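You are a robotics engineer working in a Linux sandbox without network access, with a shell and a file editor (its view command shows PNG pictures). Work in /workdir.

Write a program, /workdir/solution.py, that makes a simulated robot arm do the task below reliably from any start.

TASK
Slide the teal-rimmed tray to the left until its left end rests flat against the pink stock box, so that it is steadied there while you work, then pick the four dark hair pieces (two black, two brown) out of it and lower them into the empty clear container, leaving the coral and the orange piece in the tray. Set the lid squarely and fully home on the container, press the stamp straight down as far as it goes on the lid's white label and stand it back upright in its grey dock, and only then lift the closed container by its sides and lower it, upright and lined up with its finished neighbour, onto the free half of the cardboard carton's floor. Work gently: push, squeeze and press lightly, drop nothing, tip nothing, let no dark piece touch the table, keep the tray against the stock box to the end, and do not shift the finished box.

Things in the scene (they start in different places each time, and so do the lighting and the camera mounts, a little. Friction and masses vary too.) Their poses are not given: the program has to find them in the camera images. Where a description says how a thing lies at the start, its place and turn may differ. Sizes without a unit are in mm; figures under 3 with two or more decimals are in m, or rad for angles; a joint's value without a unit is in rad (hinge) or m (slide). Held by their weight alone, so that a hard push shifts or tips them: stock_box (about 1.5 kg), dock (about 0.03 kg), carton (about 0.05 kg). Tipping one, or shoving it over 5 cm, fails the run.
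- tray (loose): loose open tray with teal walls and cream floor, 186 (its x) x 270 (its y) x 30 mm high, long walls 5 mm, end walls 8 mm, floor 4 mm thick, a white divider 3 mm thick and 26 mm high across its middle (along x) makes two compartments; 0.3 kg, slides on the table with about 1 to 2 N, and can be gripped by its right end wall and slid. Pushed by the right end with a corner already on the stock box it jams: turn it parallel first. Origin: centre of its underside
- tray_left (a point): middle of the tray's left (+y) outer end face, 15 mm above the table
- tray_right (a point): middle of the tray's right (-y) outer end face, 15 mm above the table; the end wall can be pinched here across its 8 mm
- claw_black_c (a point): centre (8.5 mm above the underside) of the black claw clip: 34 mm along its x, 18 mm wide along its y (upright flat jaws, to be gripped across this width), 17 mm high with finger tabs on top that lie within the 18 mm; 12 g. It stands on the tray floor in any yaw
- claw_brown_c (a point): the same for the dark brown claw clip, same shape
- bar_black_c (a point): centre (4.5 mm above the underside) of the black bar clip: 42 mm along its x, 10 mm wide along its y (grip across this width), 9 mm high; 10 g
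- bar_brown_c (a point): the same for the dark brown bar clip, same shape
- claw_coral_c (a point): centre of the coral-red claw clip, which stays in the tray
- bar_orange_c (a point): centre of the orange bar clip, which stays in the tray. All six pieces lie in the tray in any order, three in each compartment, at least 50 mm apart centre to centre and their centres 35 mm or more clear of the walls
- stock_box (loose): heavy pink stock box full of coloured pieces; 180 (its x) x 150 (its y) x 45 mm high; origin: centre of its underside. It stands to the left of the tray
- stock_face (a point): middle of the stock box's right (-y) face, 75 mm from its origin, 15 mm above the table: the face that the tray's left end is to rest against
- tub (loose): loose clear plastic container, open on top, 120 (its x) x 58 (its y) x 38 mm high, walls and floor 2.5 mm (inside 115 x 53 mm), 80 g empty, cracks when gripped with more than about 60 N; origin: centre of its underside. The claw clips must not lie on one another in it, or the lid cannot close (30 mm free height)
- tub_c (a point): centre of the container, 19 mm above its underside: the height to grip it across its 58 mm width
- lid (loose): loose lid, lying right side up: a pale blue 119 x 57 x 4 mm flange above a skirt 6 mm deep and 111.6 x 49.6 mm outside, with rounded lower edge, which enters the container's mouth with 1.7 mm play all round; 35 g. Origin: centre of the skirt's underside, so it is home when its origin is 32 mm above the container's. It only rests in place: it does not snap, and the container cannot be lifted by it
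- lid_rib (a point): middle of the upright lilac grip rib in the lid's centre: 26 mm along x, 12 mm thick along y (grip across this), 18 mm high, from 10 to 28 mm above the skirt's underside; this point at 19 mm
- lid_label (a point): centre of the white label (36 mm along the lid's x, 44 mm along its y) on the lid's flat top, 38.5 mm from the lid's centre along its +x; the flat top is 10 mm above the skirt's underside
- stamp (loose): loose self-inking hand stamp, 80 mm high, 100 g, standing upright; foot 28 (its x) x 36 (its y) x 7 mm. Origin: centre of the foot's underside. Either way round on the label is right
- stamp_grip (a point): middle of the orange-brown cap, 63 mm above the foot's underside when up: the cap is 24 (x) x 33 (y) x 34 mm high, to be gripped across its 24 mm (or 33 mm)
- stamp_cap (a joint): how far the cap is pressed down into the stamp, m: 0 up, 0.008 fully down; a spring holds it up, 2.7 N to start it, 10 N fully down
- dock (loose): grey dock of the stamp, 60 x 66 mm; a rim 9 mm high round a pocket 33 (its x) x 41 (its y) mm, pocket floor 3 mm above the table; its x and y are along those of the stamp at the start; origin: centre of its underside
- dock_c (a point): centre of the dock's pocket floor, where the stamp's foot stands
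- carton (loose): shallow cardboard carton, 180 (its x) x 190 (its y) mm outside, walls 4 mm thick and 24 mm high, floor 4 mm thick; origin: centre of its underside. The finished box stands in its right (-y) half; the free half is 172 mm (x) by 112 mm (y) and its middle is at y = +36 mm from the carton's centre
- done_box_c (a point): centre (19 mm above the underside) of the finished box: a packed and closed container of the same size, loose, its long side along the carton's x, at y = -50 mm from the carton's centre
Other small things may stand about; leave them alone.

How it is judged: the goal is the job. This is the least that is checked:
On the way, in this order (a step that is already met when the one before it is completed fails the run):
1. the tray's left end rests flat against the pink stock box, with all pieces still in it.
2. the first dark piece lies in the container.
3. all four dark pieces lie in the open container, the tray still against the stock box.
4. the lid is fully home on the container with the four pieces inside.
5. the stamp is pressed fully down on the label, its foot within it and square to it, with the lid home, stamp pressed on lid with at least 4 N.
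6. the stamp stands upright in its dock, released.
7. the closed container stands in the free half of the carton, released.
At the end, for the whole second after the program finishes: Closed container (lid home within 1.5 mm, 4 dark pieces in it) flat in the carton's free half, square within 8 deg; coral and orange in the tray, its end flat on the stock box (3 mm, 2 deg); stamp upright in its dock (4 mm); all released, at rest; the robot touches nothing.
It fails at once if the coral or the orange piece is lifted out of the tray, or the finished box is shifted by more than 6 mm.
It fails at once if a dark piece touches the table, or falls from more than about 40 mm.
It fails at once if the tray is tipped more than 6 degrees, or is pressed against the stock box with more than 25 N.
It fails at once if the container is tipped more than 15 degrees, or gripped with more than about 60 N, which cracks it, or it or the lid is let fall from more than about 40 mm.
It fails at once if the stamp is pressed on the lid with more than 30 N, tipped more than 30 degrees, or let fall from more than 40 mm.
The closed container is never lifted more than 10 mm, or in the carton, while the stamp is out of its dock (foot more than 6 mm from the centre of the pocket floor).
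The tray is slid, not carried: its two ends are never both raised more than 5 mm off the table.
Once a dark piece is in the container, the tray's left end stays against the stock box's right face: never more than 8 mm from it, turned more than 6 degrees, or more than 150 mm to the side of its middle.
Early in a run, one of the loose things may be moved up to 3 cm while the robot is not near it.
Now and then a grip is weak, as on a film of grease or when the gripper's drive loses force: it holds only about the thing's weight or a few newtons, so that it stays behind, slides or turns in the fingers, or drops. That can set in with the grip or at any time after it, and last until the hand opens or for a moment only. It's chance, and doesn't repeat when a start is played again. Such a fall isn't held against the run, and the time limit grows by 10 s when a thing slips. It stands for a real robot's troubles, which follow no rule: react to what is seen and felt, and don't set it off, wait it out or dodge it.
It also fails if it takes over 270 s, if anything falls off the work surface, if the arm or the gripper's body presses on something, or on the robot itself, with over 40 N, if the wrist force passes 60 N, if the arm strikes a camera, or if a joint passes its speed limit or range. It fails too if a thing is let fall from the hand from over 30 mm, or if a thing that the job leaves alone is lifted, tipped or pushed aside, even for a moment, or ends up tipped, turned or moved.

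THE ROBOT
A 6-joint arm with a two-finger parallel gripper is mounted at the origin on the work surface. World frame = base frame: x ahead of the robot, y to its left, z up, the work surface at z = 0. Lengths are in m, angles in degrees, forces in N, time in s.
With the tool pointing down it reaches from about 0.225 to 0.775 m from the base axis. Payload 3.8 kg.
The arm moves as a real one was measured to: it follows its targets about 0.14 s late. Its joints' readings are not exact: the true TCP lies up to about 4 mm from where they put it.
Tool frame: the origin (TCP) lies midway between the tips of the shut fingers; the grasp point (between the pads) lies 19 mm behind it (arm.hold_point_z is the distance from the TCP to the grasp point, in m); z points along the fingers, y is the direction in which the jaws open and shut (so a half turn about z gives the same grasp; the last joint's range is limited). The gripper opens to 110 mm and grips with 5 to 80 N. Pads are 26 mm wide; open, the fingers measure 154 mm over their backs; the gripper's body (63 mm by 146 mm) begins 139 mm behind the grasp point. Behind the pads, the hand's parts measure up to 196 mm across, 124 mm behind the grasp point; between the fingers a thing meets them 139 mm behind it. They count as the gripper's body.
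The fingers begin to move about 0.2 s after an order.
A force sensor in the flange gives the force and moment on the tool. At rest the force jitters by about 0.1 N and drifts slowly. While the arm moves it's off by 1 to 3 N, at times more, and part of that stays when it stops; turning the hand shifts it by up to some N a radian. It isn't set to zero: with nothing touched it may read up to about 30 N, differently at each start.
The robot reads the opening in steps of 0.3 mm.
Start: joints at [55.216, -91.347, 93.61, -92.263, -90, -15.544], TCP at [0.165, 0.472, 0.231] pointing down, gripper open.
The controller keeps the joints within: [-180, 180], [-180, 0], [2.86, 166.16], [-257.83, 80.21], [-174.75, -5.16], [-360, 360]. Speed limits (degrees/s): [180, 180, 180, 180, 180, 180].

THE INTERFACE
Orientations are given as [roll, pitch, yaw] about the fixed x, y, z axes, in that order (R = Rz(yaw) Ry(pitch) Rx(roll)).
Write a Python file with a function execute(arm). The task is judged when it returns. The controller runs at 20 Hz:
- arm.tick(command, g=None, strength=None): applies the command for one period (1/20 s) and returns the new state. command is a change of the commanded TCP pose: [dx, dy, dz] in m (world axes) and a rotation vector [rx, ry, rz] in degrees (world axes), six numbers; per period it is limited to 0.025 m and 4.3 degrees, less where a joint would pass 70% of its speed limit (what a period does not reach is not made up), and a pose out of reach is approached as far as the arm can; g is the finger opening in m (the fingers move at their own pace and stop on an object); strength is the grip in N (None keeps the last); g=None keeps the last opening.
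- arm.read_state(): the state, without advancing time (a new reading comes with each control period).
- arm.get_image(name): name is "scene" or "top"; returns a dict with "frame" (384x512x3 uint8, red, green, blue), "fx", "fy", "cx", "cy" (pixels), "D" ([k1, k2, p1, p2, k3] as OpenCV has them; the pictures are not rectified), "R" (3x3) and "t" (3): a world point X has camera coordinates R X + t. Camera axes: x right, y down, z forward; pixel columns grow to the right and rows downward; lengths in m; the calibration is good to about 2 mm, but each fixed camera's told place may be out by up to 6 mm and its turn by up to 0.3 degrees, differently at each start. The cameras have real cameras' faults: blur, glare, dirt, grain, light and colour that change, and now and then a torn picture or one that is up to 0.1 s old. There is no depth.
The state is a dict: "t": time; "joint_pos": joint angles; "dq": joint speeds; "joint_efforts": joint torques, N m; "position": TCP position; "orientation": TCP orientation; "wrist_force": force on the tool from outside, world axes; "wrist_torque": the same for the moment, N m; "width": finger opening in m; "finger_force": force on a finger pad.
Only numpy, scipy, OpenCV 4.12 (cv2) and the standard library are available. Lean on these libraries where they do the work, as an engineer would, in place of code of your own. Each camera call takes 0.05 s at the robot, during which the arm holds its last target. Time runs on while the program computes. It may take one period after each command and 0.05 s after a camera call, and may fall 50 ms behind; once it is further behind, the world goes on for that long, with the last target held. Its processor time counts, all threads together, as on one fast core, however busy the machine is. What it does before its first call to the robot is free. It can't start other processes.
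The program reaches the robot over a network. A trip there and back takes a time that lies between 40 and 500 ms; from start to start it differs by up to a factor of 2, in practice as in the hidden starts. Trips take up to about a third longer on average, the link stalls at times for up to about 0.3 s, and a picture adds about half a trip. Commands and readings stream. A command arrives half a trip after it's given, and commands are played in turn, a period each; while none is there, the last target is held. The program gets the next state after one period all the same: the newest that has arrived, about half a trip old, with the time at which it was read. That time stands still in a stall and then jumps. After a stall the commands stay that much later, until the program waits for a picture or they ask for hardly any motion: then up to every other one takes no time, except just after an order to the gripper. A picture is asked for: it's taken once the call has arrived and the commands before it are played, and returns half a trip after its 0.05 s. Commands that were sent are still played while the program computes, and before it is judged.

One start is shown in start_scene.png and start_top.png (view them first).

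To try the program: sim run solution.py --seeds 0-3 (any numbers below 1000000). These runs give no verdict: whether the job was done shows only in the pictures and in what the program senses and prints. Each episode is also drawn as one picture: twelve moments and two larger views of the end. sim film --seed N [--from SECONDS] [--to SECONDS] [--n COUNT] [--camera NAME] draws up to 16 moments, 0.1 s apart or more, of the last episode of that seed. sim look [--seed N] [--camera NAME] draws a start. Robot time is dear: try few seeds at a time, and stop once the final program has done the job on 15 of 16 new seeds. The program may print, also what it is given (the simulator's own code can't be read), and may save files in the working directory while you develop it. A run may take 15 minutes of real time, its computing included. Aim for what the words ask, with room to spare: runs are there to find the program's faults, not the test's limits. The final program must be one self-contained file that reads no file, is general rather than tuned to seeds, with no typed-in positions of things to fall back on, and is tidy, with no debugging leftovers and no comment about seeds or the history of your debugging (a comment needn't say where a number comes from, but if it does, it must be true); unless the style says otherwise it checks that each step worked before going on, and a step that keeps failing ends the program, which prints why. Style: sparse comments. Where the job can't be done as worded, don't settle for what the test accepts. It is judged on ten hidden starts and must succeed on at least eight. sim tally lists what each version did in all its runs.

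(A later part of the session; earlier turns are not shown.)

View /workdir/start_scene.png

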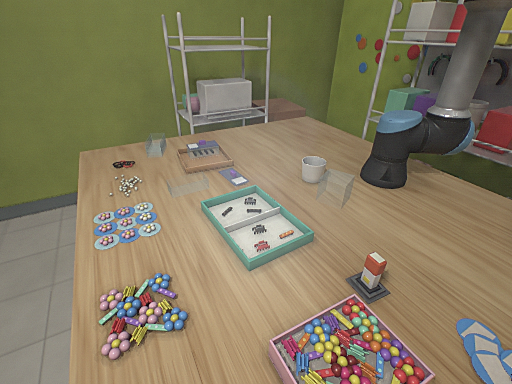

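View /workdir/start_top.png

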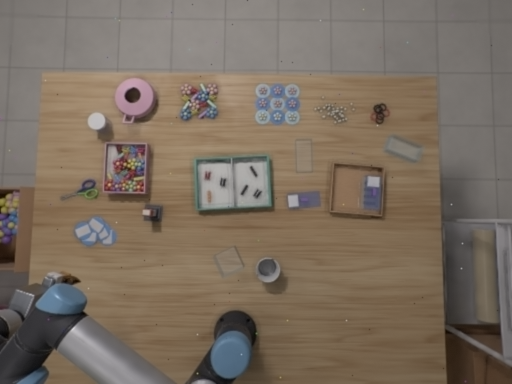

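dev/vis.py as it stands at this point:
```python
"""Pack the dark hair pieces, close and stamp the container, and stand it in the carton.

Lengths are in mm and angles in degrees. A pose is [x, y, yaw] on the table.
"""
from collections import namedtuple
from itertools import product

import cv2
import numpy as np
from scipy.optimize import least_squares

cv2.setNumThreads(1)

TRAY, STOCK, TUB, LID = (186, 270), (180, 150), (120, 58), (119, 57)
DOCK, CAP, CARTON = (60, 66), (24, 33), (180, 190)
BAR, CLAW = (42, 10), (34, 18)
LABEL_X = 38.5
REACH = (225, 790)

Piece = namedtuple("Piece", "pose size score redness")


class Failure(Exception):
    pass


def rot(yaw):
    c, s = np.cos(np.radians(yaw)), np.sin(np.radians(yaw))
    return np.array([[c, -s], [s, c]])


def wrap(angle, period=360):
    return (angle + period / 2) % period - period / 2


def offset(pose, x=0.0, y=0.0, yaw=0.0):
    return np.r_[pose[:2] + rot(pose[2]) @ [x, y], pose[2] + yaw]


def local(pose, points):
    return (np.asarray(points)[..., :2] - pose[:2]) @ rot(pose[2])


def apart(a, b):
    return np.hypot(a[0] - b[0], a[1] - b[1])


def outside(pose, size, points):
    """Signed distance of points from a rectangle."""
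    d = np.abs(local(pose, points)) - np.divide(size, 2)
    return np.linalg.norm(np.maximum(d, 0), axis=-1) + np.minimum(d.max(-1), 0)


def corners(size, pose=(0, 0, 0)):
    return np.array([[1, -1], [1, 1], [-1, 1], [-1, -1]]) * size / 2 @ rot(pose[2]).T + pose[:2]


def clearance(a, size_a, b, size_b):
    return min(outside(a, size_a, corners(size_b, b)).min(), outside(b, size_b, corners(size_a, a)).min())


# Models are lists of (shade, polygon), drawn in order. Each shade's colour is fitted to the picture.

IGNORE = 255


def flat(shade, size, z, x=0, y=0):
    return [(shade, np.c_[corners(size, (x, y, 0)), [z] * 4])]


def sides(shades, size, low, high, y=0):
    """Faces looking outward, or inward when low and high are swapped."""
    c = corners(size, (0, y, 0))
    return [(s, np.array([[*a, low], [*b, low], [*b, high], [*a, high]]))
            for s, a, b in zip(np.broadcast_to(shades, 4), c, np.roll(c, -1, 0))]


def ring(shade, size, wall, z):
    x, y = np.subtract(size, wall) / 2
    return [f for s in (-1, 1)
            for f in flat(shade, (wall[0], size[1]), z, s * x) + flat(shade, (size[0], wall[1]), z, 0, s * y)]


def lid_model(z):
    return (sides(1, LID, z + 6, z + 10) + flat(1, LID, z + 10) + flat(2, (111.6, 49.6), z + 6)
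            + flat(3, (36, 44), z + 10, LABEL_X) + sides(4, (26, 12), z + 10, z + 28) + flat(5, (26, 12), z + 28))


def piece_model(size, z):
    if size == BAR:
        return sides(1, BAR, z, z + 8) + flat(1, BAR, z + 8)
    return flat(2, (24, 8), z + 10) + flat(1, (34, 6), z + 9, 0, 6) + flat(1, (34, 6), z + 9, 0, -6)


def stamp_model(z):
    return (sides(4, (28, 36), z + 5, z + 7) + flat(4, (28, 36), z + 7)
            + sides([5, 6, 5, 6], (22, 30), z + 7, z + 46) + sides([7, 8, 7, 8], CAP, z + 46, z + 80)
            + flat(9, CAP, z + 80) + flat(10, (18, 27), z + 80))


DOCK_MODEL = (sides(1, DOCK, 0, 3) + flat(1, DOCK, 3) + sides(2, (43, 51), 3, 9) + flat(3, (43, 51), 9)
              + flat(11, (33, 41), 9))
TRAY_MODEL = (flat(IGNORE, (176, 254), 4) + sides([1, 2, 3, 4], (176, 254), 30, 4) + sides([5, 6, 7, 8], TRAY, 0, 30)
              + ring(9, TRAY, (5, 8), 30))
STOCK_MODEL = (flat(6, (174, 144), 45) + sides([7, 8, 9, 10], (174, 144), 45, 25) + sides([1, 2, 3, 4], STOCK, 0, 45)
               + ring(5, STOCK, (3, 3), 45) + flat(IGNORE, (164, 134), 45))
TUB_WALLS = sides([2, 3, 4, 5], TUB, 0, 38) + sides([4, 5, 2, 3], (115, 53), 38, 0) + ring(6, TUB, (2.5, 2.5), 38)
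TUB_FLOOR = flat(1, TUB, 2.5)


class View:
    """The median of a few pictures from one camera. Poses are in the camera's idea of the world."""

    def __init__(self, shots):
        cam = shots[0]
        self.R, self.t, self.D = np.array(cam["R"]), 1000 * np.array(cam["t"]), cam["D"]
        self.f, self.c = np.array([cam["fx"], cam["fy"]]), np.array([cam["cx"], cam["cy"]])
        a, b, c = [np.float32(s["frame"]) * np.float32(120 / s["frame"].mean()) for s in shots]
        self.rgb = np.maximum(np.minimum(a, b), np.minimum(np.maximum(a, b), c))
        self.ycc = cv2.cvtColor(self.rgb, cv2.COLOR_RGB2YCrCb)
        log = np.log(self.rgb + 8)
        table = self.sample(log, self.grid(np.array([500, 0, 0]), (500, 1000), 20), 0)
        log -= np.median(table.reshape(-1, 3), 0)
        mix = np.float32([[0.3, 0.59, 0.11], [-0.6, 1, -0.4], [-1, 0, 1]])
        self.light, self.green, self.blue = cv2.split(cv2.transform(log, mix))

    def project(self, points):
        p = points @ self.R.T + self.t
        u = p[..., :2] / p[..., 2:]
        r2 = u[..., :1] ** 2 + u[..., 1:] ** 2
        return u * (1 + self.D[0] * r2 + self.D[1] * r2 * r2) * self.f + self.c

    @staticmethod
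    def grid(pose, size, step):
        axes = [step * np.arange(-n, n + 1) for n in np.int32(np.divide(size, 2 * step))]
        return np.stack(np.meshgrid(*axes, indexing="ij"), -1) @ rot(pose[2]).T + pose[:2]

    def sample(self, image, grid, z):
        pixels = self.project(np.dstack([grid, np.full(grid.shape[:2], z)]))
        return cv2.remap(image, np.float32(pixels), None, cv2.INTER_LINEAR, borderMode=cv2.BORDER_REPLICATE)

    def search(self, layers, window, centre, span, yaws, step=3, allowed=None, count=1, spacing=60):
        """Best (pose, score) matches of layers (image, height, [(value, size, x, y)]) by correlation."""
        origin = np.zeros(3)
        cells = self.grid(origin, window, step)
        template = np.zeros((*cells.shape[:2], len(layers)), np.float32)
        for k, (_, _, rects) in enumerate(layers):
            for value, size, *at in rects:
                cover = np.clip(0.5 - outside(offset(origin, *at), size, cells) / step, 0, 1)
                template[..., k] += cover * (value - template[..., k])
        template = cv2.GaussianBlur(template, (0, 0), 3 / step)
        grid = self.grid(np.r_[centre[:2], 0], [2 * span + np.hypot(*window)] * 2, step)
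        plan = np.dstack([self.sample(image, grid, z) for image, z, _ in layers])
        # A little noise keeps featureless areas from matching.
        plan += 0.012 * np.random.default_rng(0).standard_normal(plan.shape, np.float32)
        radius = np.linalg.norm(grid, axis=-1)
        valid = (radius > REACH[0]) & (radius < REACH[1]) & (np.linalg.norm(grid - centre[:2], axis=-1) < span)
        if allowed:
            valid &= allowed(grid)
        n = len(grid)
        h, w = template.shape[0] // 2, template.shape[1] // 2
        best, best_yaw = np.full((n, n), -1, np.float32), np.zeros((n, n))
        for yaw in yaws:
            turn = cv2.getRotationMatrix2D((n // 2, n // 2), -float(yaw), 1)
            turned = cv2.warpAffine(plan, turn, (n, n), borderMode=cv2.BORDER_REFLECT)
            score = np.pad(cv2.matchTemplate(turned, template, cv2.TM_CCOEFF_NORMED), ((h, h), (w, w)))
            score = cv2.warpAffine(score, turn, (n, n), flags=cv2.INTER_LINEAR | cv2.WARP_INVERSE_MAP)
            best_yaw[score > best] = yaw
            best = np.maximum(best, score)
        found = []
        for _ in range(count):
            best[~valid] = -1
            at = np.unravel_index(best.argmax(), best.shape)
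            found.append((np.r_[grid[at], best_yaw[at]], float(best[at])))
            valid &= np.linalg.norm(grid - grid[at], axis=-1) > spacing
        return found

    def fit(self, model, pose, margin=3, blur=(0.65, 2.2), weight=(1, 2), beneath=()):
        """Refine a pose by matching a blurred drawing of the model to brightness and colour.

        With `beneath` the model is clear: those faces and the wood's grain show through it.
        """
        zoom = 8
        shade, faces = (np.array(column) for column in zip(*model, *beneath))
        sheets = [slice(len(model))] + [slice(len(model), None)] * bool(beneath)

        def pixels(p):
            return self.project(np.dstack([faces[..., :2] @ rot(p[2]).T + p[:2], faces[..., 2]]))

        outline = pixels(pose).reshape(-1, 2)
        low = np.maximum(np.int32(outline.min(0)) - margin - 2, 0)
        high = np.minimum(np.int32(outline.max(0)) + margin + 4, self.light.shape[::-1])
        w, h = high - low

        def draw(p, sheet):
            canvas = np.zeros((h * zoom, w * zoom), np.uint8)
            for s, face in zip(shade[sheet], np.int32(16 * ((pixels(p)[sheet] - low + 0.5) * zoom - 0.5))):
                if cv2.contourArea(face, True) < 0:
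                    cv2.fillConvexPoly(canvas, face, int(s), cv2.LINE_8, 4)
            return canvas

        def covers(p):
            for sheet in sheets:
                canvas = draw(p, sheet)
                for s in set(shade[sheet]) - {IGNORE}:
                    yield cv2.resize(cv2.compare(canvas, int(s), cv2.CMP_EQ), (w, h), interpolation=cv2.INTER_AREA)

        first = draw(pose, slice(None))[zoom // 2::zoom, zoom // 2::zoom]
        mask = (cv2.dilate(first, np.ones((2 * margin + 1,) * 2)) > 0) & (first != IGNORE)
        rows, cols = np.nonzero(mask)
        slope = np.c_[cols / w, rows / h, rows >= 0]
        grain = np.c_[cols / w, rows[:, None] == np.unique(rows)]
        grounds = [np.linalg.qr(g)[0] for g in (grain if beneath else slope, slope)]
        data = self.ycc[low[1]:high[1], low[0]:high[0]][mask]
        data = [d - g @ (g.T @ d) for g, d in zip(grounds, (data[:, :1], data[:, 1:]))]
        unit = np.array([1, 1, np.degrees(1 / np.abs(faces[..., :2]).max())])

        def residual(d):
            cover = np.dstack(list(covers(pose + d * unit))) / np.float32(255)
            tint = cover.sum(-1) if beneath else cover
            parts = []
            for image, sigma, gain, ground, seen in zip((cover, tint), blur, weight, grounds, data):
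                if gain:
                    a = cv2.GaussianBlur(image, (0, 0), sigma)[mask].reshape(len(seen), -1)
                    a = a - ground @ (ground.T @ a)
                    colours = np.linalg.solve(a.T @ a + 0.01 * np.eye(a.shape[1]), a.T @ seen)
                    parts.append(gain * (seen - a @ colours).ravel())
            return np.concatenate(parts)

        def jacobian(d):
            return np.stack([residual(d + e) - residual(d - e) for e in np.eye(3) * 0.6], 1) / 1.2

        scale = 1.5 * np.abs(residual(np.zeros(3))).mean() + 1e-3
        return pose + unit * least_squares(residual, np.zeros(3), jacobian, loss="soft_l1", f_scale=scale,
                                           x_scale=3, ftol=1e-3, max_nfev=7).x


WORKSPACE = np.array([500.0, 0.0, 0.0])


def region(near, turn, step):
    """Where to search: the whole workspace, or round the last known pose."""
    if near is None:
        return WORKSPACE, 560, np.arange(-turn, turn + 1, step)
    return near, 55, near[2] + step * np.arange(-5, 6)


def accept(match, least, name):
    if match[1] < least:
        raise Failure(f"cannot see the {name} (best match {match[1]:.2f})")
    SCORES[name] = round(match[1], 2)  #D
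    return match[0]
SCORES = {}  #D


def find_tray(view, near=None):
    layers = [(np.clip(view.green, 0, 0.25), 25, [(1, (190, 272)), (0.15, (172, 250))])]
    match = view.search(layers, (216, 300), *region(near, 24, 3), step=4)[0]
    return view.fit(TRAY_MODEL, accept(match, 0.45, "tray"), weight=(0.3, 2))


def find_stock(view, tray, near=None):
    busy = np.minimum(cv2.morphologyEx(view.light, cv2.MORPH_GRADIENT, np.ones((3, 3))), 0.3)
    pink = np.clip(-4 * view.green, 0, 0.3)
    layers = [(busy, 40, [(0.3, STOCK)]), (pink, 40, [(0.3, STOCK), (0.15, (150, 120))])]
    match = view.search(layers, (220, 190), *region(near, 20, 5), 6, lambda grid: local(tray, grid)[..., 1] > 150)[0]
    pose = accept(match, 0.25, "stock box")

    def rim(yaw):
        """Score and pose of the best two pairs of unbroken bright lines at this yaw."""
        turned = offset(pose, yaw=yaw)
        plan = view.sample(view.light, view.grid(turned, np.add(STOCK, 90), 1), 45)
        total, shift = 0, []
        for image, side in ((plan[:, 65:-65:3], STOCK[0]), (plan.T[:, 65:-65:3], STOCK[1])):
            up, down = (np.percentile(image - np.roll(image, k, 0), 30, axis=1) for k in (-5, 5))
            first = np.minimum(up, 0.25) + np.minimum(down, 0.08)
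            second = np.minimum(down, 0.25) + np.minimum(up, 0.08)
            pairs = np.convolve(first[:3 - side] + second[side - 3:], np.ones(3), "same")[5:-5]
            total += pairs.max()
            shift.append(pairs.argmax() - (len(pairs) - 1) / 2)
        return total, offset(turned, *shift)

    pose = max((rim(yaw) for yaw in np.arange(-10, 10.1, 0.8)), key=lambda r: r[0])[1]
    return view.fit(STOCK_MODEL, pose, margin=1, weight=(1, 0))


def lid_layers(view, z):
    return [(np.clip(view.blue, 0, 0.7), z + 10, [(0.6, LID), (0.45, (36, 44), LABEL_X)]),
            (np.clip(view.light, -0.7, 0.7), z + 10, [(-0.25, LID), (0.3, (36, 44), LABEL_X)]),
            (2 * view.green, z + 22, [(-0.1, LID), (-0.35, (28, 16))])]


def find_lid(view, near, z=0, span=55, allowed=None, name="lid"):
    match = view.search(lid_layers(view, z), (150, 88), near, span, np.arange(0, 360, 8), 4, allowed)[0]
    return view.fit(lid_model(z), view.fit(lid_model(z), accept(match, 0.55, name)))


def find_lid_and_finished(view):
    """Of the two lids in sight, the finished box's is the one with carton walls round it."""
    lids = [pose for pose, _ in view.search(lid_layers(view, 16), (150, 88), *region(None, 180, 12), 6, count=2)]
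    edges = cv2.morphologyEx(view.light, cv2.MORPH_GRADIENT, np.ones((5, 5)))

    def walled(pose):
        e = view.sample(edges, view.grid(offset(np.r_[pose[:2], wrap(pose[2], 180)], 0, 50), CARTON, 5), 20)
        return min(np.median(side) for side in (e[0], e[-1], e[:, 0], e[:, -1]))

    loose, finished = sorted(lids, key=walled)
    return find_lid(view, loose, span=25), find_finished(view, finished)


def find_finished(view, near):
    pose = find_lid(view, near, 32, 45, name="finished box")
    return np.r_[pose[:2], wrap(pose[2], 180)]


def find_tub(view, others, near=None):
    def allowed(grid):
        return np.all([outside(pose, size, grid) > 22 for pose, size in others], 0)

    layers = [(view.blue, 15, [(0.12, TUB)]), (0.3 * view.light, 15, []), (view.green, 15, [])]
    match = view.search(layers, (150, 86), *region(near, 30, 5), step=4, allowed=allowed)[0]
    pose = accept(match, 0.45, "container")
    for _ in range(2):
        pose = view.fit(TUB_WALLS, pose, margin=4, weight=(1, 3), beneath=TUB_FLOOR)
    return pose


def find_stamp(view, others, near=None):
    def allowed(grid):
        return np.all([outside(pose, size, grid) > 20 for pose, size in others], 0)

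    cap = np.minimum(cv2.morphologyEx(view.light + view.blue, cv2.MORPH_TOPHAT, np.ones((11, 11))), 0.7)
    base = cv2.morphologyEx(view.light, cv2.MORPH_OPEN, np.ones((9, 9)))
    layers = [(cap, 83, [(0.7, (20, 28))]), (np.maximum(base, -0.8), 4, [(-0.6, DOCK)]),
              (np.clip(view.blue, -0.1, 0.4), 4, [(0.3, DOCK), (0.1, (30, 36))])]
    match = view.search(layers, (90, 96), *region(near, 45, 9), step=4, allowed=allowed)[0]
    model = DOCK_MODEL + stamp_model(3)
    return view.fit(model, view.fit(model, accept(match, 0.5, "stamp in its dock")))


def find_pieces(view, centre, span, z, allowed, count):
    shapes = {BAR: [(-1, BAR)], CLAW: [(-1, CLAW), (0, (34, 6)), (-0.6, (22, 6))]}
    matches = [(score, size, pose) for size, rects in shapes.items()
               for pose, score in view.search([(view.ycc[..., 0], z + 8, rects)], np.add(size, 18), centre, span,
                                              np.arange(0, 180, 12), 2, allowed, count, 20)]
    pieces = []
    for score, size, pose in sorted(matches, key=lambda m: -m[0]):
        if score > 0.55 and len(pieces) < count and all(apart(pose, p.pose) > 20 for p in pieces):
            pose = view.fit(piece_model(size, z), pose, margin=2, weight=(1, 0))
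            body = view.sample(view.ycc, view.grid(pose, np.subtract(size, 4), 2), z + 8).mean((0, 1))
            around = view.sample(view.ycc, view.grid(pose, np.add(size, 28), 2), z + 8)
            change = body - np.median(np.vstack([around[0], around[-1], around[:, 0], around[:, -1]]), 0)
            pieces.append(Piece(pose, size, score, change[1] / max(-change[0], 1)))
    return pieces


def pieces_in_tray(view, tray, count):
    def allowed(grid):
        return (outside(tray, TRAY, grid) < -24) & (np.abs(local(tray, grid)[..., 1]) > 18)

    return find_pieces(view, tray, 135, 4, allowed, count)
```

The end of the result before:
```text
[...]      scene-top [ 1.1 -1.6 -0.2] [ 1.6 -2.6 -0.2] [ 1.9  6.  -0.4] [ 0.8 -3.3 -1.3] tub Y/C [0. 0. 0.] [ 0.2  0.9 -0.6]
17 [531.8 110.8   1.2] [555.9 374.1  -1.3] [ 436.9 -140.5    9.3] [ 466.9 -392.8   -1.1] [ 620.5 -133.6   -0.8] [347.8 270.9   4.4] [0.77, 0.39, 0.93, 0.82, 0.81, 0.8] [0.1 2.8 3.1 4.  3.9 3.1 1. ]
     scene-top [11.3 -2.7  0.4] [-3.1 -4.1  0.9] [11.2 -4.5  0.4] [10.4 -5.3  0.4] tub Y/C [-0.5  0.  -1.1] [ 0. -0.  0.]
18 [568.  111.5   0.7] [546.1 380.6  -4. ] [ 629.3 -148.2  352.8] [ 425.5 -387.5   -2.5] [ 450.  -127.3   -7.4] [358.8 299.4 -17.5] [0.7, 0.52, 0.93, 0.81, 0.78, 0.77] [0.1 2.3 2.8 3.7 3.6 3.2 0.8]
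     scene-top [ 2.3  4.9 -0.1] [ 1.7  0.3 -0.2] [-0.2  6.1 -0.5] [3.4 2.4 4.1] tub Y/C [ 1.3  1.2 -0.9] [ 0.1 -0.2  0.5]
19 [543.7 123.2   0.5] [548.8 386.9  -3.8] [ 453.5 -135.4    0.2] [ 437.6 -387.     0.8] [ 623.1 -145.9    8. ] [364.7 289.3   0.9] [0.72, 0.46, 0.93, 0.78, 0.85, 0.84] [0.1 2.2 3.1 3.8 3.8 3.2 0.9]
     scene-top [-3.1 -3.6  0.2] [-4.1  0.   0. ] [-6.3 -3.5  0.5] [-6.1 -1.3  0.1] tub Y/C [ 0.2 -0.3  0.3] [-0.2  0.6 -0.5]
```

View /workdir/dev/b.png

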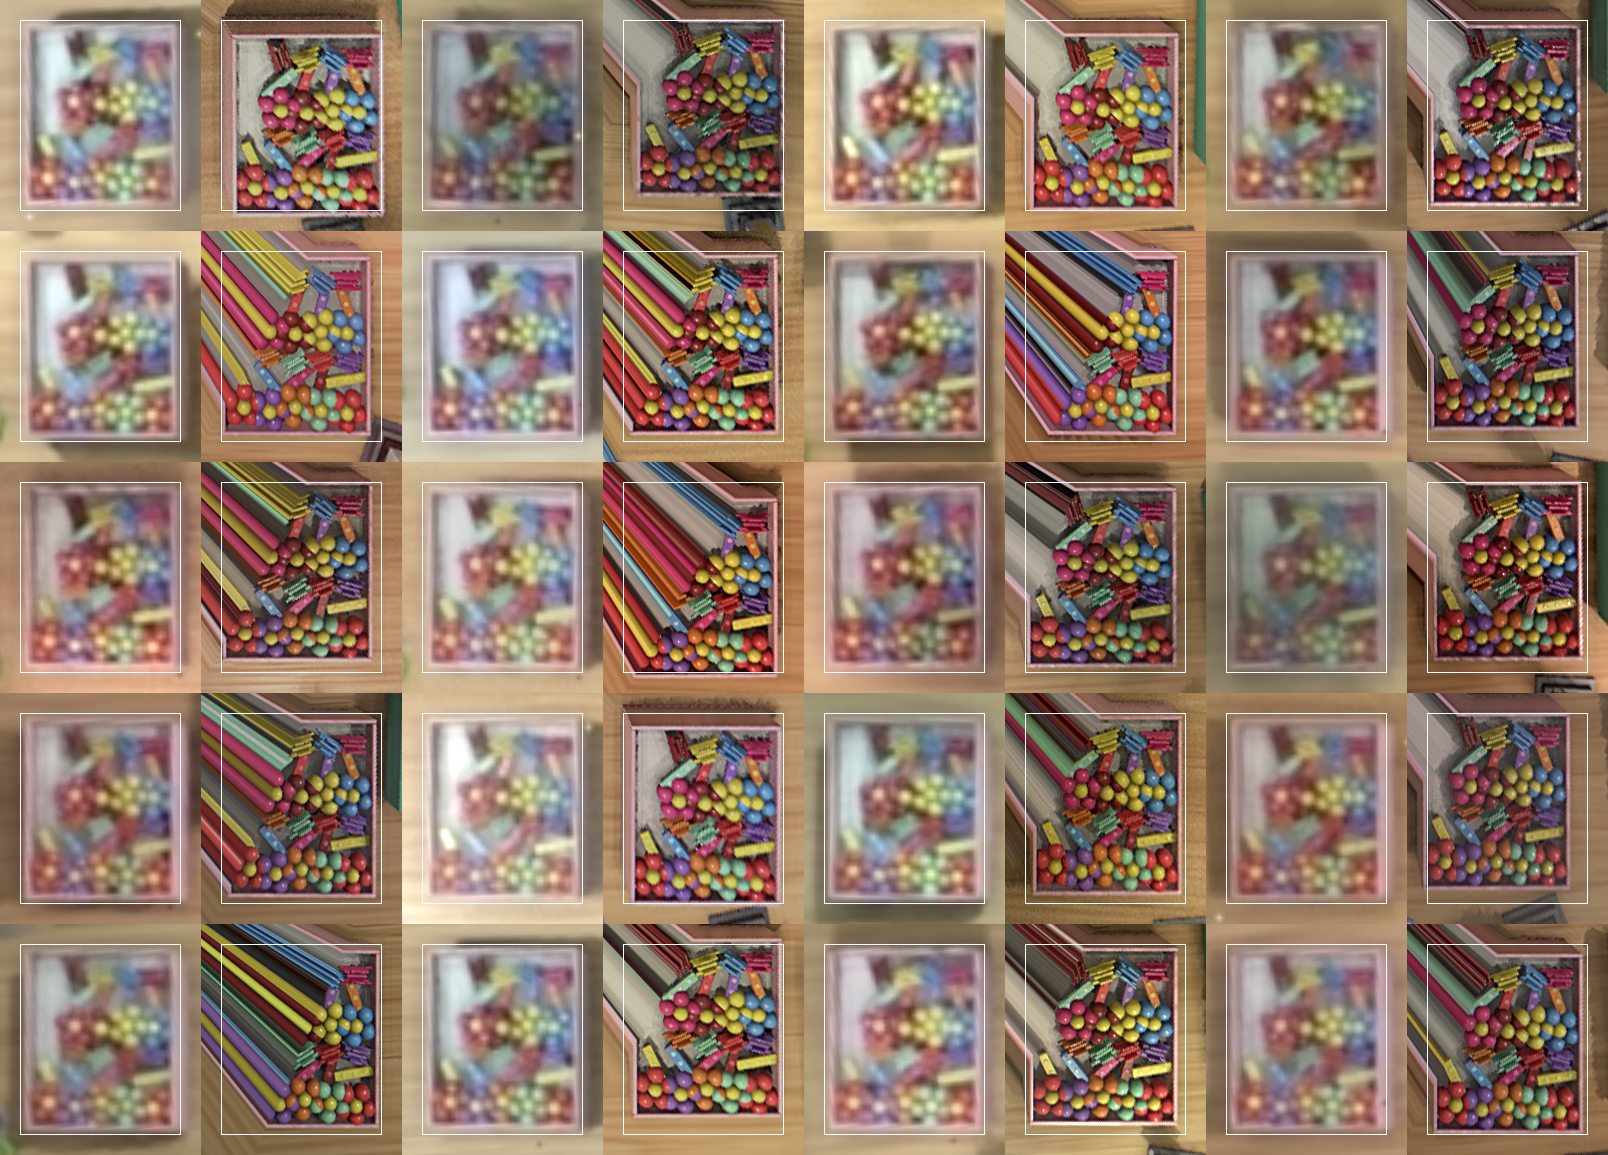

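```bash
cd /workdir; python3 - <<'E'
s=open('dev/vis.py').read()
a=s.index("def find_tub");b=s.index("    pose = accept(match, 0.45, \"container\")")
s=s[:a]+'''def find_tub(view, others, near=None):
    busy = cv2.blur(cv2.morphologyEx(view.light, cv2.MORPH_GRADIENT, np.ones((3, 3))), (15, 15))

    def allowed(grid):
        return np.all([outside(pose, size, grid) > 22 for pose, size in others], 0) & (view.sample(busy, grid, 15) < 0.14)

    lines = 4 * cv2.morphologyEx(view.light, cv2.MORPH_BLACKHAT, np.ones((5, 5)))
    by_tint = [(view.blue, 15, [(0.12, TUB)]), (0.3 * view.light, 15, []), (view.green, 15, [])]
    by_outline = [(lines, 30, [(1, (122, 60)), (0, (112, 50))])]
    match = max((view.search(layers, (150, 86), *region(near, 30, 5), 4, allowed)[0]
                 for layers in (by_tint, by_outline)), key=lambda m: m[1])
'''+s[b:]
s=s.replace('''def find_tray(view, near=None):''','''def find_tray(view, near=None, under_hand=False):''')
s=s.replace('''    return view.fit(TRAY_MODEL, accept(match, 0.45, "tray"), weight=(0.3, 2))''','''    model = TRAY_MODEL + flat(IGNORE, (230, 190), 30, 0, -65) * under_hand
    return view.fit(model, accept(match, 0.35, "tray"), weight=(0.3, 2))''')
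open('dev/vis.py','w').write(s)
E
cat > dev/ctl.py <<'E'


class Correction:
    """Smooth offset from camera to robot coordinates, learnt from contacts (a Gaussian process)."""

    def __init__(self):
        self.notes = [(WORKSPACE[:2], np.zeros(3), 0.0, 1.0)]

    @staticmethod
    def kernel(a, b):
        a, b = a - WORKSPACE[:2], b - WORKSPACE[:2]
        return 25 + 0.003 ** 2 * a @ b.T + 0.1 * np.exp(-((a[:, None] - b) ** 2).sum(-1) / 250 ** 2)

    def note_place(self, seen, felt, angle, sigma):
        axis = rot(angle)[:, 0]
        self.notes.append((seen[:2], np.r_[axis, 0], axis @ (felt - seen)[:2], sigma))

    def note_height(self, pose, error):
        self.notes.append((pose[:2], UP, error, 0.15))

    def at(self, pose):
        """The offset at a place, and the uncertainty of its height."""
        places, axes, values, sigmas = (np.array(column) for column in zip(*self.notes))
        here = pose[None, :2]
        cross = self.kernel(places, here) * axes
        gain = np.linalg.solve(self.kernel(places, places) * (axes @ axes.T) + np.diag(sigmas ** 2), cross)
        return values @ gain, np.sqrt(self.kernel(here, here)[0, 0] - cross[:, 2] @ gain[:, 2])

    def to_robot(self, pose):
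        return pose + np.r_[self.at(pose)[0][:2], 0]

    def to_camera(self, pose):
        return 2 * pose - self.to_robot(pose)

    def table(self, pose):
        return self.at(pose)[0][2]


class Hand:
    """Moves the downward-pointing gripper; `target` is its commanded [x, y, z, yaw]."""

    def __init__(self, arm):
        self.arm, self.state = arm, arm.read_state()
        self.target = np.r_[self.position, wrap(self.state["orientation"][2] + 180) - 180]
        self.forces = deque([self.state["wrist_force"]], 12)
        self.stale = 0
        self.held = None

    @property
    def position(self):
        return 1000 * np.asarray(self.state["position"])

    @property
    def pose(self):
        return self.target[[0, 1, 3]]

    @property
    def width(self):
        return 1000 * self.state["width"]

    def step(self, change=np.zeros(4), opening=None, strength=None):
        before = self.state["t"]
        self.state = self.arm.tick([*(change[:3] / 1000), 0, 0, change[3]],
                                   None if opening is None else opening / 1000, strength)
        self.target = self.target + change
        self.stale = self.stale + 1 if self.state["t"] == before else 0
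        if not self.stale:
            self.forces.append(self.state["wrist_force"])
        TRACE.append(np.r_[self.state["t"], self.target, self.position, self.state["wrist_force"], self.width, self.state["finger_force"], self.state["wrist_torque"]])  #D
        if self.held and self.width < self.held - 4:
            self.held = None
            raise Slip("it slipped out of the fingers")

    def wait(self, ticks):
        while ticks > 0:
            self.step()
            ticks -= not self.stale

    def force(self, ticks=4):
        self.wait(ticks)
        return np.mean(list(self.forces)[-ticks:], 0)

    def settle(self):
        """Wait for the arm to arrive, and make up what the controller left out."""
        for tick in range(40):
            error = np.r_[self.target[:3] - self.position, wrap(self.target[3] - self.state["orientation"][2])]
            if np.abs(error).max() < 0.35:
                return
            if tick % 15 == 14 and np.abs(self.state["dq"]).max() < 0.5:
                log("resync", error)  #D
                self.target = self.target - error
                self.glide(self.target + error)
            self.wait(1)

    def follow(self, path, seconds, limit=None):
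        base = np.median(self.forces, 0)
        ticks = max(int(np.ceil(20 * seconds)), 1)
        for s in (1 - np.cos(np.linspace(0, np.pi, ticks + 1)[1:])) / 2:
            self.step(path(s) - self.target)
            while limit and self.stale > 1:
                self.step()
            if limit and np.linalg.norm(self.forces[-1] - base) > limit:
                self.step(np.r_[self.position - self.target[:3], 0])
                raise Failure("the hand met something unexpected")

    def glide(self, goal, speed=350, limit=None):
        start, change = self.target, goal - self.target
        length, turn = np.linalg.norm(change[:3]), abs(change[3])
        seconds = max(1.57 * length / speed, np.sqrt(length / 280), 1.57 * turn / 82, np.sqrt(turn / 80))
        self.follow(lambda s: start + s * change, seconds, limit)

    def rise(self, z, speed=200):
        if z > self.target[2]:
            self.glide(np.r_[self.target[:2], z, self.target[3]], speed)

    def lower(self, z, speed=60):
        self.glide(np.r_[self.target[:2], z, self.target[3]], speed, limit=8)
        self.settle()

    def facing(self, yaw, period=180, then=0):
        """The nearest equivalent yaw that leaves the wrist room for a further turn."""
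        options = wrap(yaw, period) + period * np.arange(-4, 4)
        strain = np.maximum(np.abs(options + 180), np.abs(options + then + 180))
        return options[np.argmin(np.abs(options - self.target[3]) + 1000 * (strain > 280))]

    def travel(self, pose, z, over=None, speed=350, period=180):
        """Go to a pose at height z, crossing no lower than `over`."""
        over = z if over is None else over
        self.rise(over)
        self.glide(np.r_[pose[:2], over, self.facing(pose[2], period)], speed)
        if z < over:
            self.glide(np.r_[pose[:2], z, self.target[3]], 200)
        self.settle()

    def probe(self, direction, distance, speed=3.0, limit=1.5, base=None):
        """Creep until the force against the motion rises by `limit`; returns whether it did."""
        change = np.r_[direction * speed / 20, 0]
        ticks = int(np.ceil(20 * distance / speed))
        if base is None:
            self.forces.extend([self.force(2)] * 12)
        for tick in range(ticks + 5):
            self.step(change * (tick < ticks))
            while self.stale > 1:
                self.step()
            rest = np.median(list(self.forces)[:6], 0) if base is None else base
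            if (rest - self.forces[-1]) @ direction > limit:
                self.step(np.r_[direction * ((self.position - self.target[:3]) @ direction), 0])
                return True
        return False

    def feel_down(self, z, speed=3.0, limit=1.5, base=None):
        return self.probe(-UP, self.target[2] - z, speed, limit, base)

    def spread(self, opening):
        self.held = None
        self.step(opening=opening, strength=20)

    def release(self, opening):
        self.spread(opening)
        for _ in range(16):
            self.wait(1)
            if abs(self.width - opening) < 1:
                break

    def grip(self, width, strength, play=2.5):
        """Close on a thing of the given width; a grip that does not build up force is taken again."""
        opening = self.width
        for _ in range(3):
            self.step(opening=0, strength=5)
            widths = deque([np.inf], 3)
            for tick in range(24):
                self.wait(1)
                widths.append(self.width)
                if np.ptp(widths) < 0.4 and (tick > 10 or self.width < opening - 1):
                    break
            self.step(opening=0, strength=strength)
            for _ in range(14):
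                self.wait(1)
                if self.state["finger_force"] > 0.8 * strength:
                    break
            self.wait(2)
            log("grip", width, strength, self.width, self.state["finger_force"])  #D
            if abs(self.width - width) > play:
                found = self.width
                self.release(opening)
                raise Failure(f"the fingers closed to {found:.1f} mm, not {width} mm")
            if self.state["finger_force"] > 0.4 * strength:
                self.held = min(width, self.width)
                return
            self.release(opening)
        raise Failure("the grip stays weak")

    def picture(self):
        view = View([self.arm.get_image("top") for _ in range(3)])
        self.step()
        return view


def plan_slide(tray, stock, obstacles):
    """A path s -> pose for the tray, ending parallel to the stock box and just short of it."""
    def make(side, lead):
        change = offset(stock, side, -(STOCK[1] + TRAY[1]) / 2 - STANDOFF) - tray

        def path(s):
            early = np.sin(np.pi / 2 * min(s / (1 - lead / 2), 1)) if lead else s
            return tray + change * [early, s ** (1 + 4 * lead), early]
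        return path

    def merit(choice):
        poses = [make(*choice)(s) for s in np.linspace(0.1, 1, 10)]
        room = sum(min(min(clearance(p, TRAY, *other) for p in poses), 25) for other in obstacles)
        room += min(min(clearance(p, TRAY, stock, STOCK) for p in poses), 5)
        return room - 0.05 * abs(choice[0]) - choice[1]

    return make(*max(product((0, 15, 30, 50, 70, -15, -30), (0, 0.5, 1)), key=merit))


def tray_gap(tray, stock):
    return -local(stock, offset(tray, 0, TRAY[1] / 2))[1] - STOCK[1] / 2


class Job:
    """`tub_at`, `lid_at` and `dock_at` are robot coordinates; the other poses are the camera's."""

    def __init__(self, arm):
        self.hand, self.fix = Hand(arm), Correction()
        self.view = self.tray = self.stock = self.tub = self.lid = self.finished = self.stamp = None
        self.tub_at = self.lid_at = self.dock_at = None
        self.packed = []
        self.stamped = False

    def run(self):
        for stage, tries in ((self.survey, 3), (self.slide_tray, 4), (self.square_tub, 3), (self.pack_pieces, 6),
                             (self.close_lid, 4), (self.stamp_label, 4), (self.stow_container, 4)):
            for _ in range(tries):
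                try:
                    log("==", stage.__name__)  #D
                    stage()
                    break
                except Failure as why:
                    log("failure")  #D
                    print(f"{stage.__name__}: {why}")
                    self.let_go()
            else:
                print(f"Stopped: {stage.__name__} keeps failing.")
                return
        print("Done.")

    def let_go(self):
        hand = self.hand
        if hand.held:
            with suppress(Slip):
                hand.feel_down(self.fix.table(hand.pose) + 1, 6, 2)
            hand.release(hand.width + 5)
        hand.rise(CROSS, 120)

    def look(self):
        self.hand.travel(np.r_[PARK, self.hand.pose[2]], HIGH)
        self.view = self.hand.picture()
        VIEWS.append((self.hand.state["t"], self.view))  #D
        return self.view

    def others(self):
        return [(self.tray, TRAY), (self.stock, STOCK), (self.lid, LID), (offset(self.finished, 0, 50), CARTON)]

    def touch(self, height):
        """Feel for a surface of known height under the fingertips."""
        hand = self.hand
        shift, sigma = self.fix.at(hand.pose)
        doubt = min(1 + 3 * sigma, 5)
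        hand.lower(height + shift[2] + doubt)
        if not hand.feel_down(height + shift[2] - doubt - 1):
            raise Failure("felt no surface where one should be")
        log("touch", hand.pose, hand.target[2] - height, "expected", shift[2], sigma)  #D
        self.fix.note_height(hand.pose, hand.target[2] + 0.1 - height)

    def survey(self):
        view = self.view = self.hand.picture() if self.view is None else self.look()
        VIEWS.append((0, view))  #D
        self.tray = find_tray(view)
        self.stock = find_stock(view, self.tray)
        self.lid, self.finished = find_lid_and_finished(view)
        self.tub = find_tub(view, self.others())
        self.stamp = find_stamp(view, self.others())
        log("seen", self.tray, self.stock, self.lid, self.finished, self.tub, self.stamp, list(SCORES.values()))  #D

    def see_tray(self, view, near, under_hand=False):
        self.tray = find_tray(view, near, under_hand)
        self.stock = find_stock(view, self.tray, self.stock)
        log("tray", self.tray, self.tray - near, self.stock, "gap", tray_gap(self.tray, self.stock))  #D

    def tray_is_home(self, gap, skew):
        return tray_gap(self.tray, self.stock) < gap and abs(self.tray[2] - self.stock[2]) < skew

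    def slide_tray(self):
        hand, fix = self.hand, self.fix
        hand.spread(34)
        for _ in range(3):
            aimed = self.tray
            wall = fix.to_robot(offset(aimed, 0, WALL_Y))
            hand.travel(wall, 50, HIGH if apart(wall, hand.pose) > 100 else 50)
            view = hand.picture()
            VIEWS.append((hand.state["t"], view))  #D
            self.see_tray(view, aimed, True)
            if apart(aimed, self.tray) < 4:
                break
        with suppress(Failure):
            self.stamp = find_stamp(view, self.others(), self.stamp)
        hand.lower(fix.table(wall) + 19, 35)
        hand.grip(8, 30)
        hand.rise(hand.target[2] + 0.5)
        for _ in range(3):
            path = plan_slide(self.tray, self.stock, [(self.stamp, DOCK), (self.tub, TUB), (self.lid, LID)])
            start, first = hand.target, offset(path(0), 0, WALL_Y)
            hand.follow(lambda s: start + np.insert(offset(path(s), 0, WALL_Y) - first, 2, 0),
                        0.8 + apart(path(0), path(1)) / 55 + abs(path(1)[2] - path(0)[2]) / 10, limit=14)
            hand.wait(5)
            self.see_tray(hand.picture(), path(1), True)
            if self.tray_is_home(STANDOFF + 4, 0.7):
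                break
        inward = np.r_[rot(self.stock[2])[:, 1], 0]
        gap = tray_gap(self.tray, self.stock)
        hand.glide(hand.target + np.r_[inward * max(gap - 4, 0), 0], 10, limit=8)
        touched = hand.probe(inward, 8, 3, 2.5)
        log("tray touched", touched, hand.target)  #D
        felt = hand.pose
        hand.release(20)
        self.see_tray(self.look(), self.tray)
        if not self.tray_is_home(3 if touched else 2, 1.3):
            raise Failure("the tray is not flat against the stock box")
        fix.note_place(offset(self.tray, 0, WALL_Y), felt, felt[2] + 90, 1.2)
        log("fix", fix.at(felt)[0])  #D

    def pinch_tub(self, pose):
        """Centre the container on a pose by pinching first its end wall, then its sides."""
        hand = self.hand
        z = self.fix.table(pose)
        for grip, width, opening in ((offset(pose, -58.75, 0, 90), 2.5, 32), (pose, 58, 78)):
            hand.spread(opening)
            hand.travel(grip, z + 47, max(z + 47, hand.target[2]))
            hand.lower(z + 29, 40)
            hand.grip(width, 8, 1.8)
            hand.release(width + 10)
            hand.rise(z + 47)
        self.tub_at = pose

    def square_tub(self):
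        hand, fix = self.hand, self.fix
        if apart(hand.pose, PARK) > 1:
            self.look()
        self.tub = find_tub(self.view, self.others(), self.tub)
        log("tub", self.tub)  #D
        self.pinch_tub(fix.to_robot(self.tub))
        self.tub = find_tub(self.look(), self.others(), self.tub)
        log("tub", self.tub, self.tub_at - self.tub)  #D
        if apart(self.tub, self.tub_at) > 16 or abs(self.tub[2] - self.tub_at[2]) > 3:
            raise Failure("the container is not where it was left")
        for angle in (0, 90):
            fix.note_place(self.tub, self.tub_at, angle, 0.8)

    def dark_pieces(self, view):
        pieces = pieces_in_tray(view, self.tray, 6 - len(self.packed))
        log("pieces", [(p.size[1], round(p.score, 2), round(float(p.redness), 2)) for p in pieces])  #D
        return [p for p in pieces if p.redness < 0.09 and p.score > 0.7]

    def pack_pieces(self):
        hand = self.hand
        view = self.view if apart(hand.pose, PARK) < 1 else self.look()
        self.see_tray(view, self.tray)
        if not self.tray_is_home(3.5, 1.6):
            self.slide_tray()
            view = self.view
        while len(self.packed) < 4:
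            pieces = self.dark_pieces(view)
            if len(pieces) < 4 - len(self.packed) and view is not self.view:
                pieces = self.dark_pieces(self.look())
            if not pieces:
                raise Failure("cannot see the next dark piece")
            piece = min(pieces, key=lambda p: (p.size[1], -p.score))
            self.pick_piece(piece, 4)
            self.place_piece(piece.size)
            if len(self.packed) < 4:
                view = hand.picture()
                VIEWS.append((hand.state["t"], view))  #D

    def pick_piece(self, piece, floor):
        hand, fix = self.hand, self.fix
        pose = fix.to_robot(piece.pose)
        hand.spread(piece.size[1] + 12)
        hand.travel(pose, 42, max(CROSS, hand.target[2]))
        if fix.at(pose)[1] > 0.55:
            self.touch(floor)
        hand.lower(fix.table(pose) + floor + TIP_GAP[piece.size])
        hand.grip(piece.size[1], 10)

    def place_piece(self, size):
        """Pieces lie across the container; the second bar nudges the first along to make room."""
        hand, fix = self.hand, self.fix
        entry, slot = SLOTS[len(self.packed)]
        pose = offset(self.tub_at, entry, 0, 90)
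        hand.travel(pose, CROSS)
        shift, sigma = fix.at(pose)
        rest = shift[2] + 2.5 + TIP_GAP[size]
        hand.lower(rest + 1.5 + 2 * sigma, 50)
        if slot != entry:
            hand.glide(np.r_[offset(self.tub_at, slot)[:2], hand.target[2:]], 30, limit=8)
            hand.settle()
        if hand.feel_down(rest - 1 - 3 * sigma):
            log("set down", hand.target[2] - rest, sigma)  #D
            fix.note_height(pose, hand.target[2] + 0.1 - rest + shift[2])
        hand.release(size[1] + 3.5)
        self.packed.append((size, slot))
        hand.rise(CROSS, 100)

    def close_lid(self):
        hand, fix = self.hand, self.fix
        self.lid = find_lid(self.look(), self.lid)
        log("lid", self.lid)  #D
        pose = fix.to_robot(self.lid)
        z = fix.table(pose)
        hand.spread(42)
        hand.travel(offset(pose, yaw=90), 45, HIGH)
        hand.lower(z + 15)
        hand.grip(26, 8)
        hand.release(36)
        hand.rise(z + 42)
        hand.spread(26)
        turn = wrap(self.tub_at[2] - pose[2])
        hand.glide(np.r_[hand.target[:3], hand.facing(pose[2], then=turn)])
        hand.settle()
        self.touch(10)
        hand.lower(fix.table(pose) + 12)
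        hand.grip(12, 15)
        hand.travel(np.r_[self.tub_at[:2], hand.pose[2] + turn], CROSS + 5, period=360)
        home = fix.table(self.tub_at) + 44
        hand.lower(home + 8)
        for x, y in NUDGES:
            hand.glide(np.r_[offset(self.tub_at, x, y)[:2], hand.target[2:]])
            hand.feel_down(home - 3, 4, 2)
            log("lid down", x, y, hand.target[2] - home)  #D
            if hand.target[2] < home + 1.3:
                break
            hand.rise(home + 8)
        self.lid_at = np.r_[hand.pose[:2], self.tub_at[2]]
        hand.release(22)
        hand.feel_down(home - 5)
        log("lid top", hand.target[2] - home + 2)  #D
        hand.rise(CROSS + 15)

    def stamp_label(self):
        hand, fix = self.hand, self.fix
        view = self.look()
        self.lid = find_lid(view, fix.to_camera(self.lid_at), 32)
        self.stamp = find_stamp(view, self.others(), self.stamp)
        log("lid seen", local(self.lid_at, fix.to_robot(self.lid)), self.lid[2] - self.lid_at[2], "stamp", self.stamp)  #D
        dock = fix.to_robot(self.stamp)
        z = fix.table(dock) + 3
        hand.spread(52)
        hand.travel(dock, z + 90, HIGH)
        hand.lower(z + 58)
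        hand.grip(33, 8)
        hand.release(50)
        hand.travel(offset(dock, yaw=90), z + 86)
        hand.lower(z + STAMP_TIP)
        hand.grip(24, 25)
        label = offset(self.lid_at, LABEL_X, 0, 90)
        top = fix.table(label) + 42 + STAMP_TIP
        taken = hand.pose
        hand.rise(z + STAMP_TIP + 12, 40)
        hand.travel(label, top + 26)
        hand.lower(top + 10, 30)
        base = hand.force()
        hand.feel_down(top - 5, 12, 2, base)
        log("stamp contact", hand.target[2] - top)  #D
        hand.feel_down(top - 6, 6, 8, base)
        hand.feel_down(top - 12, 1.5, 14, base)
        log("stamp press", hand.target[2] - top, hand.force(10) - base)  #D
        hand.rise(top + 3, 30)
        hand.travel(taken, top + 26, period=360)
        hand.lower(z + STAMP_TIP + 12)
        for x, y in NUDGES:
            hand.glide(np.r_[offset(taken, x, y)[:2], hand.target[2:]])
            hand.feel_down(z + STAMP_TIP - 6, 8, 1.8)
            log("dock", x, y, hand.target[2] - z - STAMP_TIP)  #D
            if hand.target[2] < z + STAMP_TIP + 2.5:
                break
            hand.rise(z + STAMP_TIP + 9)
        hand.release(44)
        self.stamp = find_stamp(self.look(), self.others(), self.stamp)
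        log("stamp", self.stamp)  #D

    def stow_container(self):
        hand, fix = self.hand, self.fix
        view = self.view if apart(hand.pose, PARK) < 1 else self.look()
        self.finished = find_finished(view, self.finished)
        self.lid = find_lid(view, self.lid, 32)
        pose, goal = fix.to_robot(self.lid), fix.to_robot(offset(self.finished, 0, 90))
        hand.spread(70)
        hand.travel(pose, 66, HIGH)
        hand.lower(fix.table(pose) + 12)
        hand.grip(58, 18)
        hand.travel(goal, 55, speed=200)
        rest = fix.table(goal) + 16
        hand.lower(rest + 4, 40)
        hand.feel_down(rest - 5, 3, 2.5)
        log("stowed", hand.target[2] - rest)  #D
        hand.release(65)
        hand.rise(70, 100)
        view = self.look()
        self.lid = find_lid(view, fix.to_camera(goal), 36, 30)
        log("final", local(self.finished, self.lid), wrap(self.lid[2] - self.finished[2]), find_finished(view, self.finished) - self.finished)  #D
        self.see_tray(view, self.tray)


TRACE, VIEWS = [], []  #D
def log(*a):  #D
    np.set_printoptions(precision=1, suppress=True, linewidth=250)  #D
    print("%.1f" % (TRACE[-1][0] if TRACE else 0), *[round(float(x), 2) if isinstance(x, (float, np.floating)) else x for x in a])  #D
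def dump():  #D
    import pickle  #D
    name = "%d" % (abs(VIEWS[0][1].t[0]) * 1000)  #D
    log("id", name)  #D
    pickle.dump((np.array(TRACE), [(t, dict(frame=v.rgb.astype("f2"), R=v.R, t=v.t / 1000, D=v.D, fx=v.f[0], fy=v.f[1], cx=v.c[0], cy=v.c[1])) for t, v in VIEWS]), open(f"/workdir/dev/r{name}.pkl", "wb"))  #D
def execute(arm):
    try: return Job(arm).run()  #D
    finally: dump()  #D
    Job(arm).run()
E
python3 - <<'E'
s=open('/workdir/dev/vis.py').read()
s=s.replace("from collections import namedtuple\n","from collections import deque, namedtuple\nfrom contextlib import suppress\n")
s=s.replace("WORKSPACE = np.array([500.0, 0.0, 0.0])\n\n\n","")
s=s.replace("REACH = (225, 790)\n","""WALL_Y = -131  # middle of the tray's right end wall

REACH = (225, 790)
WORKSPACE = np.array([500.0, 0.0, 0.0])
UP = np.array([0.0, 0.0, 1.0])
PARK = (270, 0)  # out of the top camera's way
CROSS, HIGH = 56, 135  # fingertip heights for crossing the boxes, and everything
STANDOFF = 8
TIP_GAP = {BAR: 2, CLAW: 4}  # fingertips above a held piece's underside
STAMP_TIP = 52  # fingertips above the held stamp's foot
SLOTS = [(-25, -25), (-3, -23), (-3, -3), (24.5, 24.5)]  # along the container: where a piece enters and is left
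NUDGES = [(0, 0), (2, 2), (-2, 2), (-2, -2), (2, -2)]
""")
s=s.replace("def rot(yaw)","class Slip(Failure):\n    pass\n\n\ndef rot(yaw)")
open('/workdir/dev/vis.py','w').write(s)
E
cat > dev/mk.sh <<'E'
cd /workdir; cat dev/vis.py dev/ctl.py > dev/dbg.py; grep -v '#D$' dev/dbg.py > solution.py
E
sh dev/mk.sh; OMP_NUM_THREADS=1 python3 dev/tv.py 8 15 | grep -v '^  '; time sim run dev/dbg.py --seeds 0
```

```text
8 [462.8  11.3  -1.4] [569.9 384.9  -0.9] [ 383.  -233.7  290.6] [ 581.6 -367.8   -5.3] [ 669.4 -168.    -3.1] [338.4 341.2 -15.1] [0.76, 0.46, 0.9, 0.81, 0.64, 0.8] [0.2 3.4 3.  4.6 5.1 3.4 0.9]
9 [651.5  96.    4.8] [587.6 402.1   2.3] [ 405.9 -237.9  194.5] [ 539.1 -460.3    2.1] [ 602.9 -132.3   -8.9] [367.8 370.4 -10.6] [0.76, 0.44, 0.9, 0.81, 0.83, 0.7] [0.1 3.3 2.8 3.9 4.5 4.5 1.3]
10 [551.5  98.5   3.6] [568.5 368.6  -3.4] [ 430.2 -150.7   -3.8] [ 493.4 -384.4    3.7] [ 626.4 -130.9   -2.7] [360.  282.5  -4. ] [0.75, 0.46, 0.87, 0.8, 0.83, 0.79] [0.1 3.7 4.3 5.9 5.9 3.  0.8]
11 [531.7 127.1  -4. ] [527.1 373.7  -4.4] [ 602.6 -154.4   -3.6] [ 456.3 -394.6   -5.7] [344.3 488.4  53.8] [351.9 309.5  -6.9] [0.72, 0.36, 0.88, 0.67, 0.61, 0.87] [0.1 4.  3.6 4.7 6.4 3.4 0.8]
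12 [637.2 133.4  -4.9] [571.8 377.1  -2.9] [460.5 -65.4 214.9] [ 513.6 -446.7    6.1] [ 576.2 -133.4   -8.5] [307.9 318.1   8.6] [0.74, 0.46, 0.93, 0.76, 0.87, 0.84] [0.1 3.1 3.  5.8 5.3 3.4 0.9]
13 [559.4  49.1  -5.7] [487.6 342.7  -2.1] [ 595.5 -163.2  171.9] [ 564.8 -441.7   -0.5] [ 427.1 -221.    10.6] [318.8 289.5  10.7] [0.75, 0.51, 0.93, 0.85, 0.8, 0.76] [0.1 2.7 3.1 3.9 4.6 3.7 0.8]
14 [470.5  24.    2.6] [567.4 372.9   3.5] [ 376.4 -216.3  228.6] [ 488.4 -508.5   -3.9] [ 553.4 -253.8    7.6] [393.2 265.1   8. ] [0.76, 0.47, 0.91, 0.81, 0.78, 0.82] [0.1 4.4 4.4 6.3 6.7 4.8 0.9]
seed 0: ran (107.83 s, 4.99 s of it while the program computed)
  peaks (forces smoothed over 0.04 s; joint_speed as a share of its limit): {'wrist_N': 9.32, 'joint_speed': 0.67}
  printed:
    0.0 == survey
    0.6 seen [638.9  80.3   2.2] [494.3 339.8  -4.7] [ 609.5 -169.4  245.9] [ 440.  -479.2   -4.1] [ 412.1 -120.3   -2.7] [335.8 302.6   3.4] [0.7, 0.42, 0.93, 0.79, 0.87, 0.75]
    0.6 == slide_tray
    7.1 tray [635.8  78.4   1.9] [-3.1 -1.9 -0.3] [504.1 352.9  -4.8] gap 53.52
    9.8 grip 8 30 5.7 30.0
    15.1 tray [496.2 145.   -4.3] [10.2  9.4  0.5] [504.3 353.1  -4.8] gap -1.94
    16.6 tray touched True [ 479.     8.9   19.5 -184.5]
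    20.1 tray [491.3 146.9  -4.4] [-4.9  1.9 -0.1] [504.2 353.7  -4.6] gap -2.78
    20.1 fix [-0.6 -7.1  0. ]
    20.1 == square_tub
    20.1 tub [ 411.9 -120.5   -0.4]
    25.2 grip 2.5 8 1.01 8.01
    30.4 grip 58 8 56.62 8.0
    34.1 tub [ 416.4 -125.6    1.4] [-5.1 -1.9 -1.8]
    34.1 == pack_pieces
    34.1 tray [491.7 146.   -4.6] [ 0.5 -0.9 -0.2] [504.2 353.7  -4.6] gap -1.89
    34.1 pieces [(10, 0.96, 0.02), (18, 0.96, 0.03), (18, 0.95, 0.17), (18, 0.92, 0.03), (10, 0.91, 0.02), (10, 0.8, 0.21)]
    39.9 touch [ 485.9  171.3 -355.9] 0.64 expected 0.0 5.04
    41.0 grip 10 10 7.71 10.0
    45.6 set down 3.58 1.03
    47.5 pieces [(18, 0.96, 0.03), (18, 0.96, 0.17), (18, 0.92, 0.03), (10, 0.91, 0.02), (10, 0.81, 0.19)]
    51.6 grip 10 10 7.71 10.0
    60.2 pieces [(18, 0.96, 0.03), (18, 0.95, 0.17), (18, 0.92, 0.03), (10, 0.81, 0.19)]
    64.0 grip 18 10 15.07 10.0
    64.5 failure
    pack_pieces: the fingers closed to 15.1 mm, not 18 mm
    65.2 == pack_pieces
    67.9 tray [491.8 148.   -4.7] [ 0.1  2.  -0.1] [504.2 353.7  -4.6] gap -3.9
    67.9 pieces [(18, 0.97, 0.02), (18, 0.96, 0.17), (18, 0.92, 0.03), (10, 0.8, 0.21)]
    72.3 grip 18 10 15.07 10.0
    72.8 failure
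    pack_pieces: the fingers closed to 15.1 mm, not 18 mm
    73.5 == pack_pieces
    76.1 tray [491.8 145.3  -4.5] [-0.  -2.6  0.2] [504.2 353.7  -4.6] gap -1.29
    76.1 pieces [(18, 0.97, 0.02), (18, 0.96, 0.17), (18, 0.92, 0.03), (10, 0.8, 0.21)]
    80.7 grip 18 10 14.74 10.0
    81.2 failure
    pack_pieces: the fingers closed to 14.7 mm, not 18 mm
    81.9 == pack_pieces
    84.5 tray [492.6 147.5  -4.9] [ 0.7  2.2 -0.4] [504.2 353.7  -4.6] gap -3.52
    84.5 pieces [(18, 0.96, 0.17), (18, 0.96, 0.02), (18, 0.92, 0.03), (10, 0.8, 0.2)]
    88.9 grip 18 10 14.74 10.0
    89.4 failure
    pack_pieces: the fingers closed to 14.7 mm, not 18 mm
    90.1 == pack_pieces
    93.0 tray [492.5 145.7  -4.8] [-0.1 -1.8  0.1] [504.2 353.7  -4.6] gap -1.74
    93.0 pieces [(18, 0.96, 0.17), (18, 0.96, 0.02), (18, 0.92, 0.03), (10, 0.81, 0.19)]
    97.3 grip 18 10 14.74 10.0
    97.8 failure
    pack_pieces: the fingers closed to 14.7 mm, not 18 mm
    98.5 == pack_pieces
    101.0 tray [492.2 147.9  -4.7] [-0.3  2.1  0.1] [504.2 353.7  -4.6] gap -3.81
    101.0 pieces [(18, 0.96, 0.17), (18, 0.96, 0.03), (18, 0.92, 0.03), (10, 0.8, 0.19)]
    105.3 grip 18 10 14.74 10.0
    105.8 failure
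    pack_pieces: the fingers closed to 14.7 mm, not 18 mm
    Stopped: pack_pieces keeps failing.
    106.4 id 58010
seed 0 drawn, picture: /workdir/pics/film_22_0.png
1 run

real	1m56.692s
user	0m0.031s
sys	0m0.011s
```

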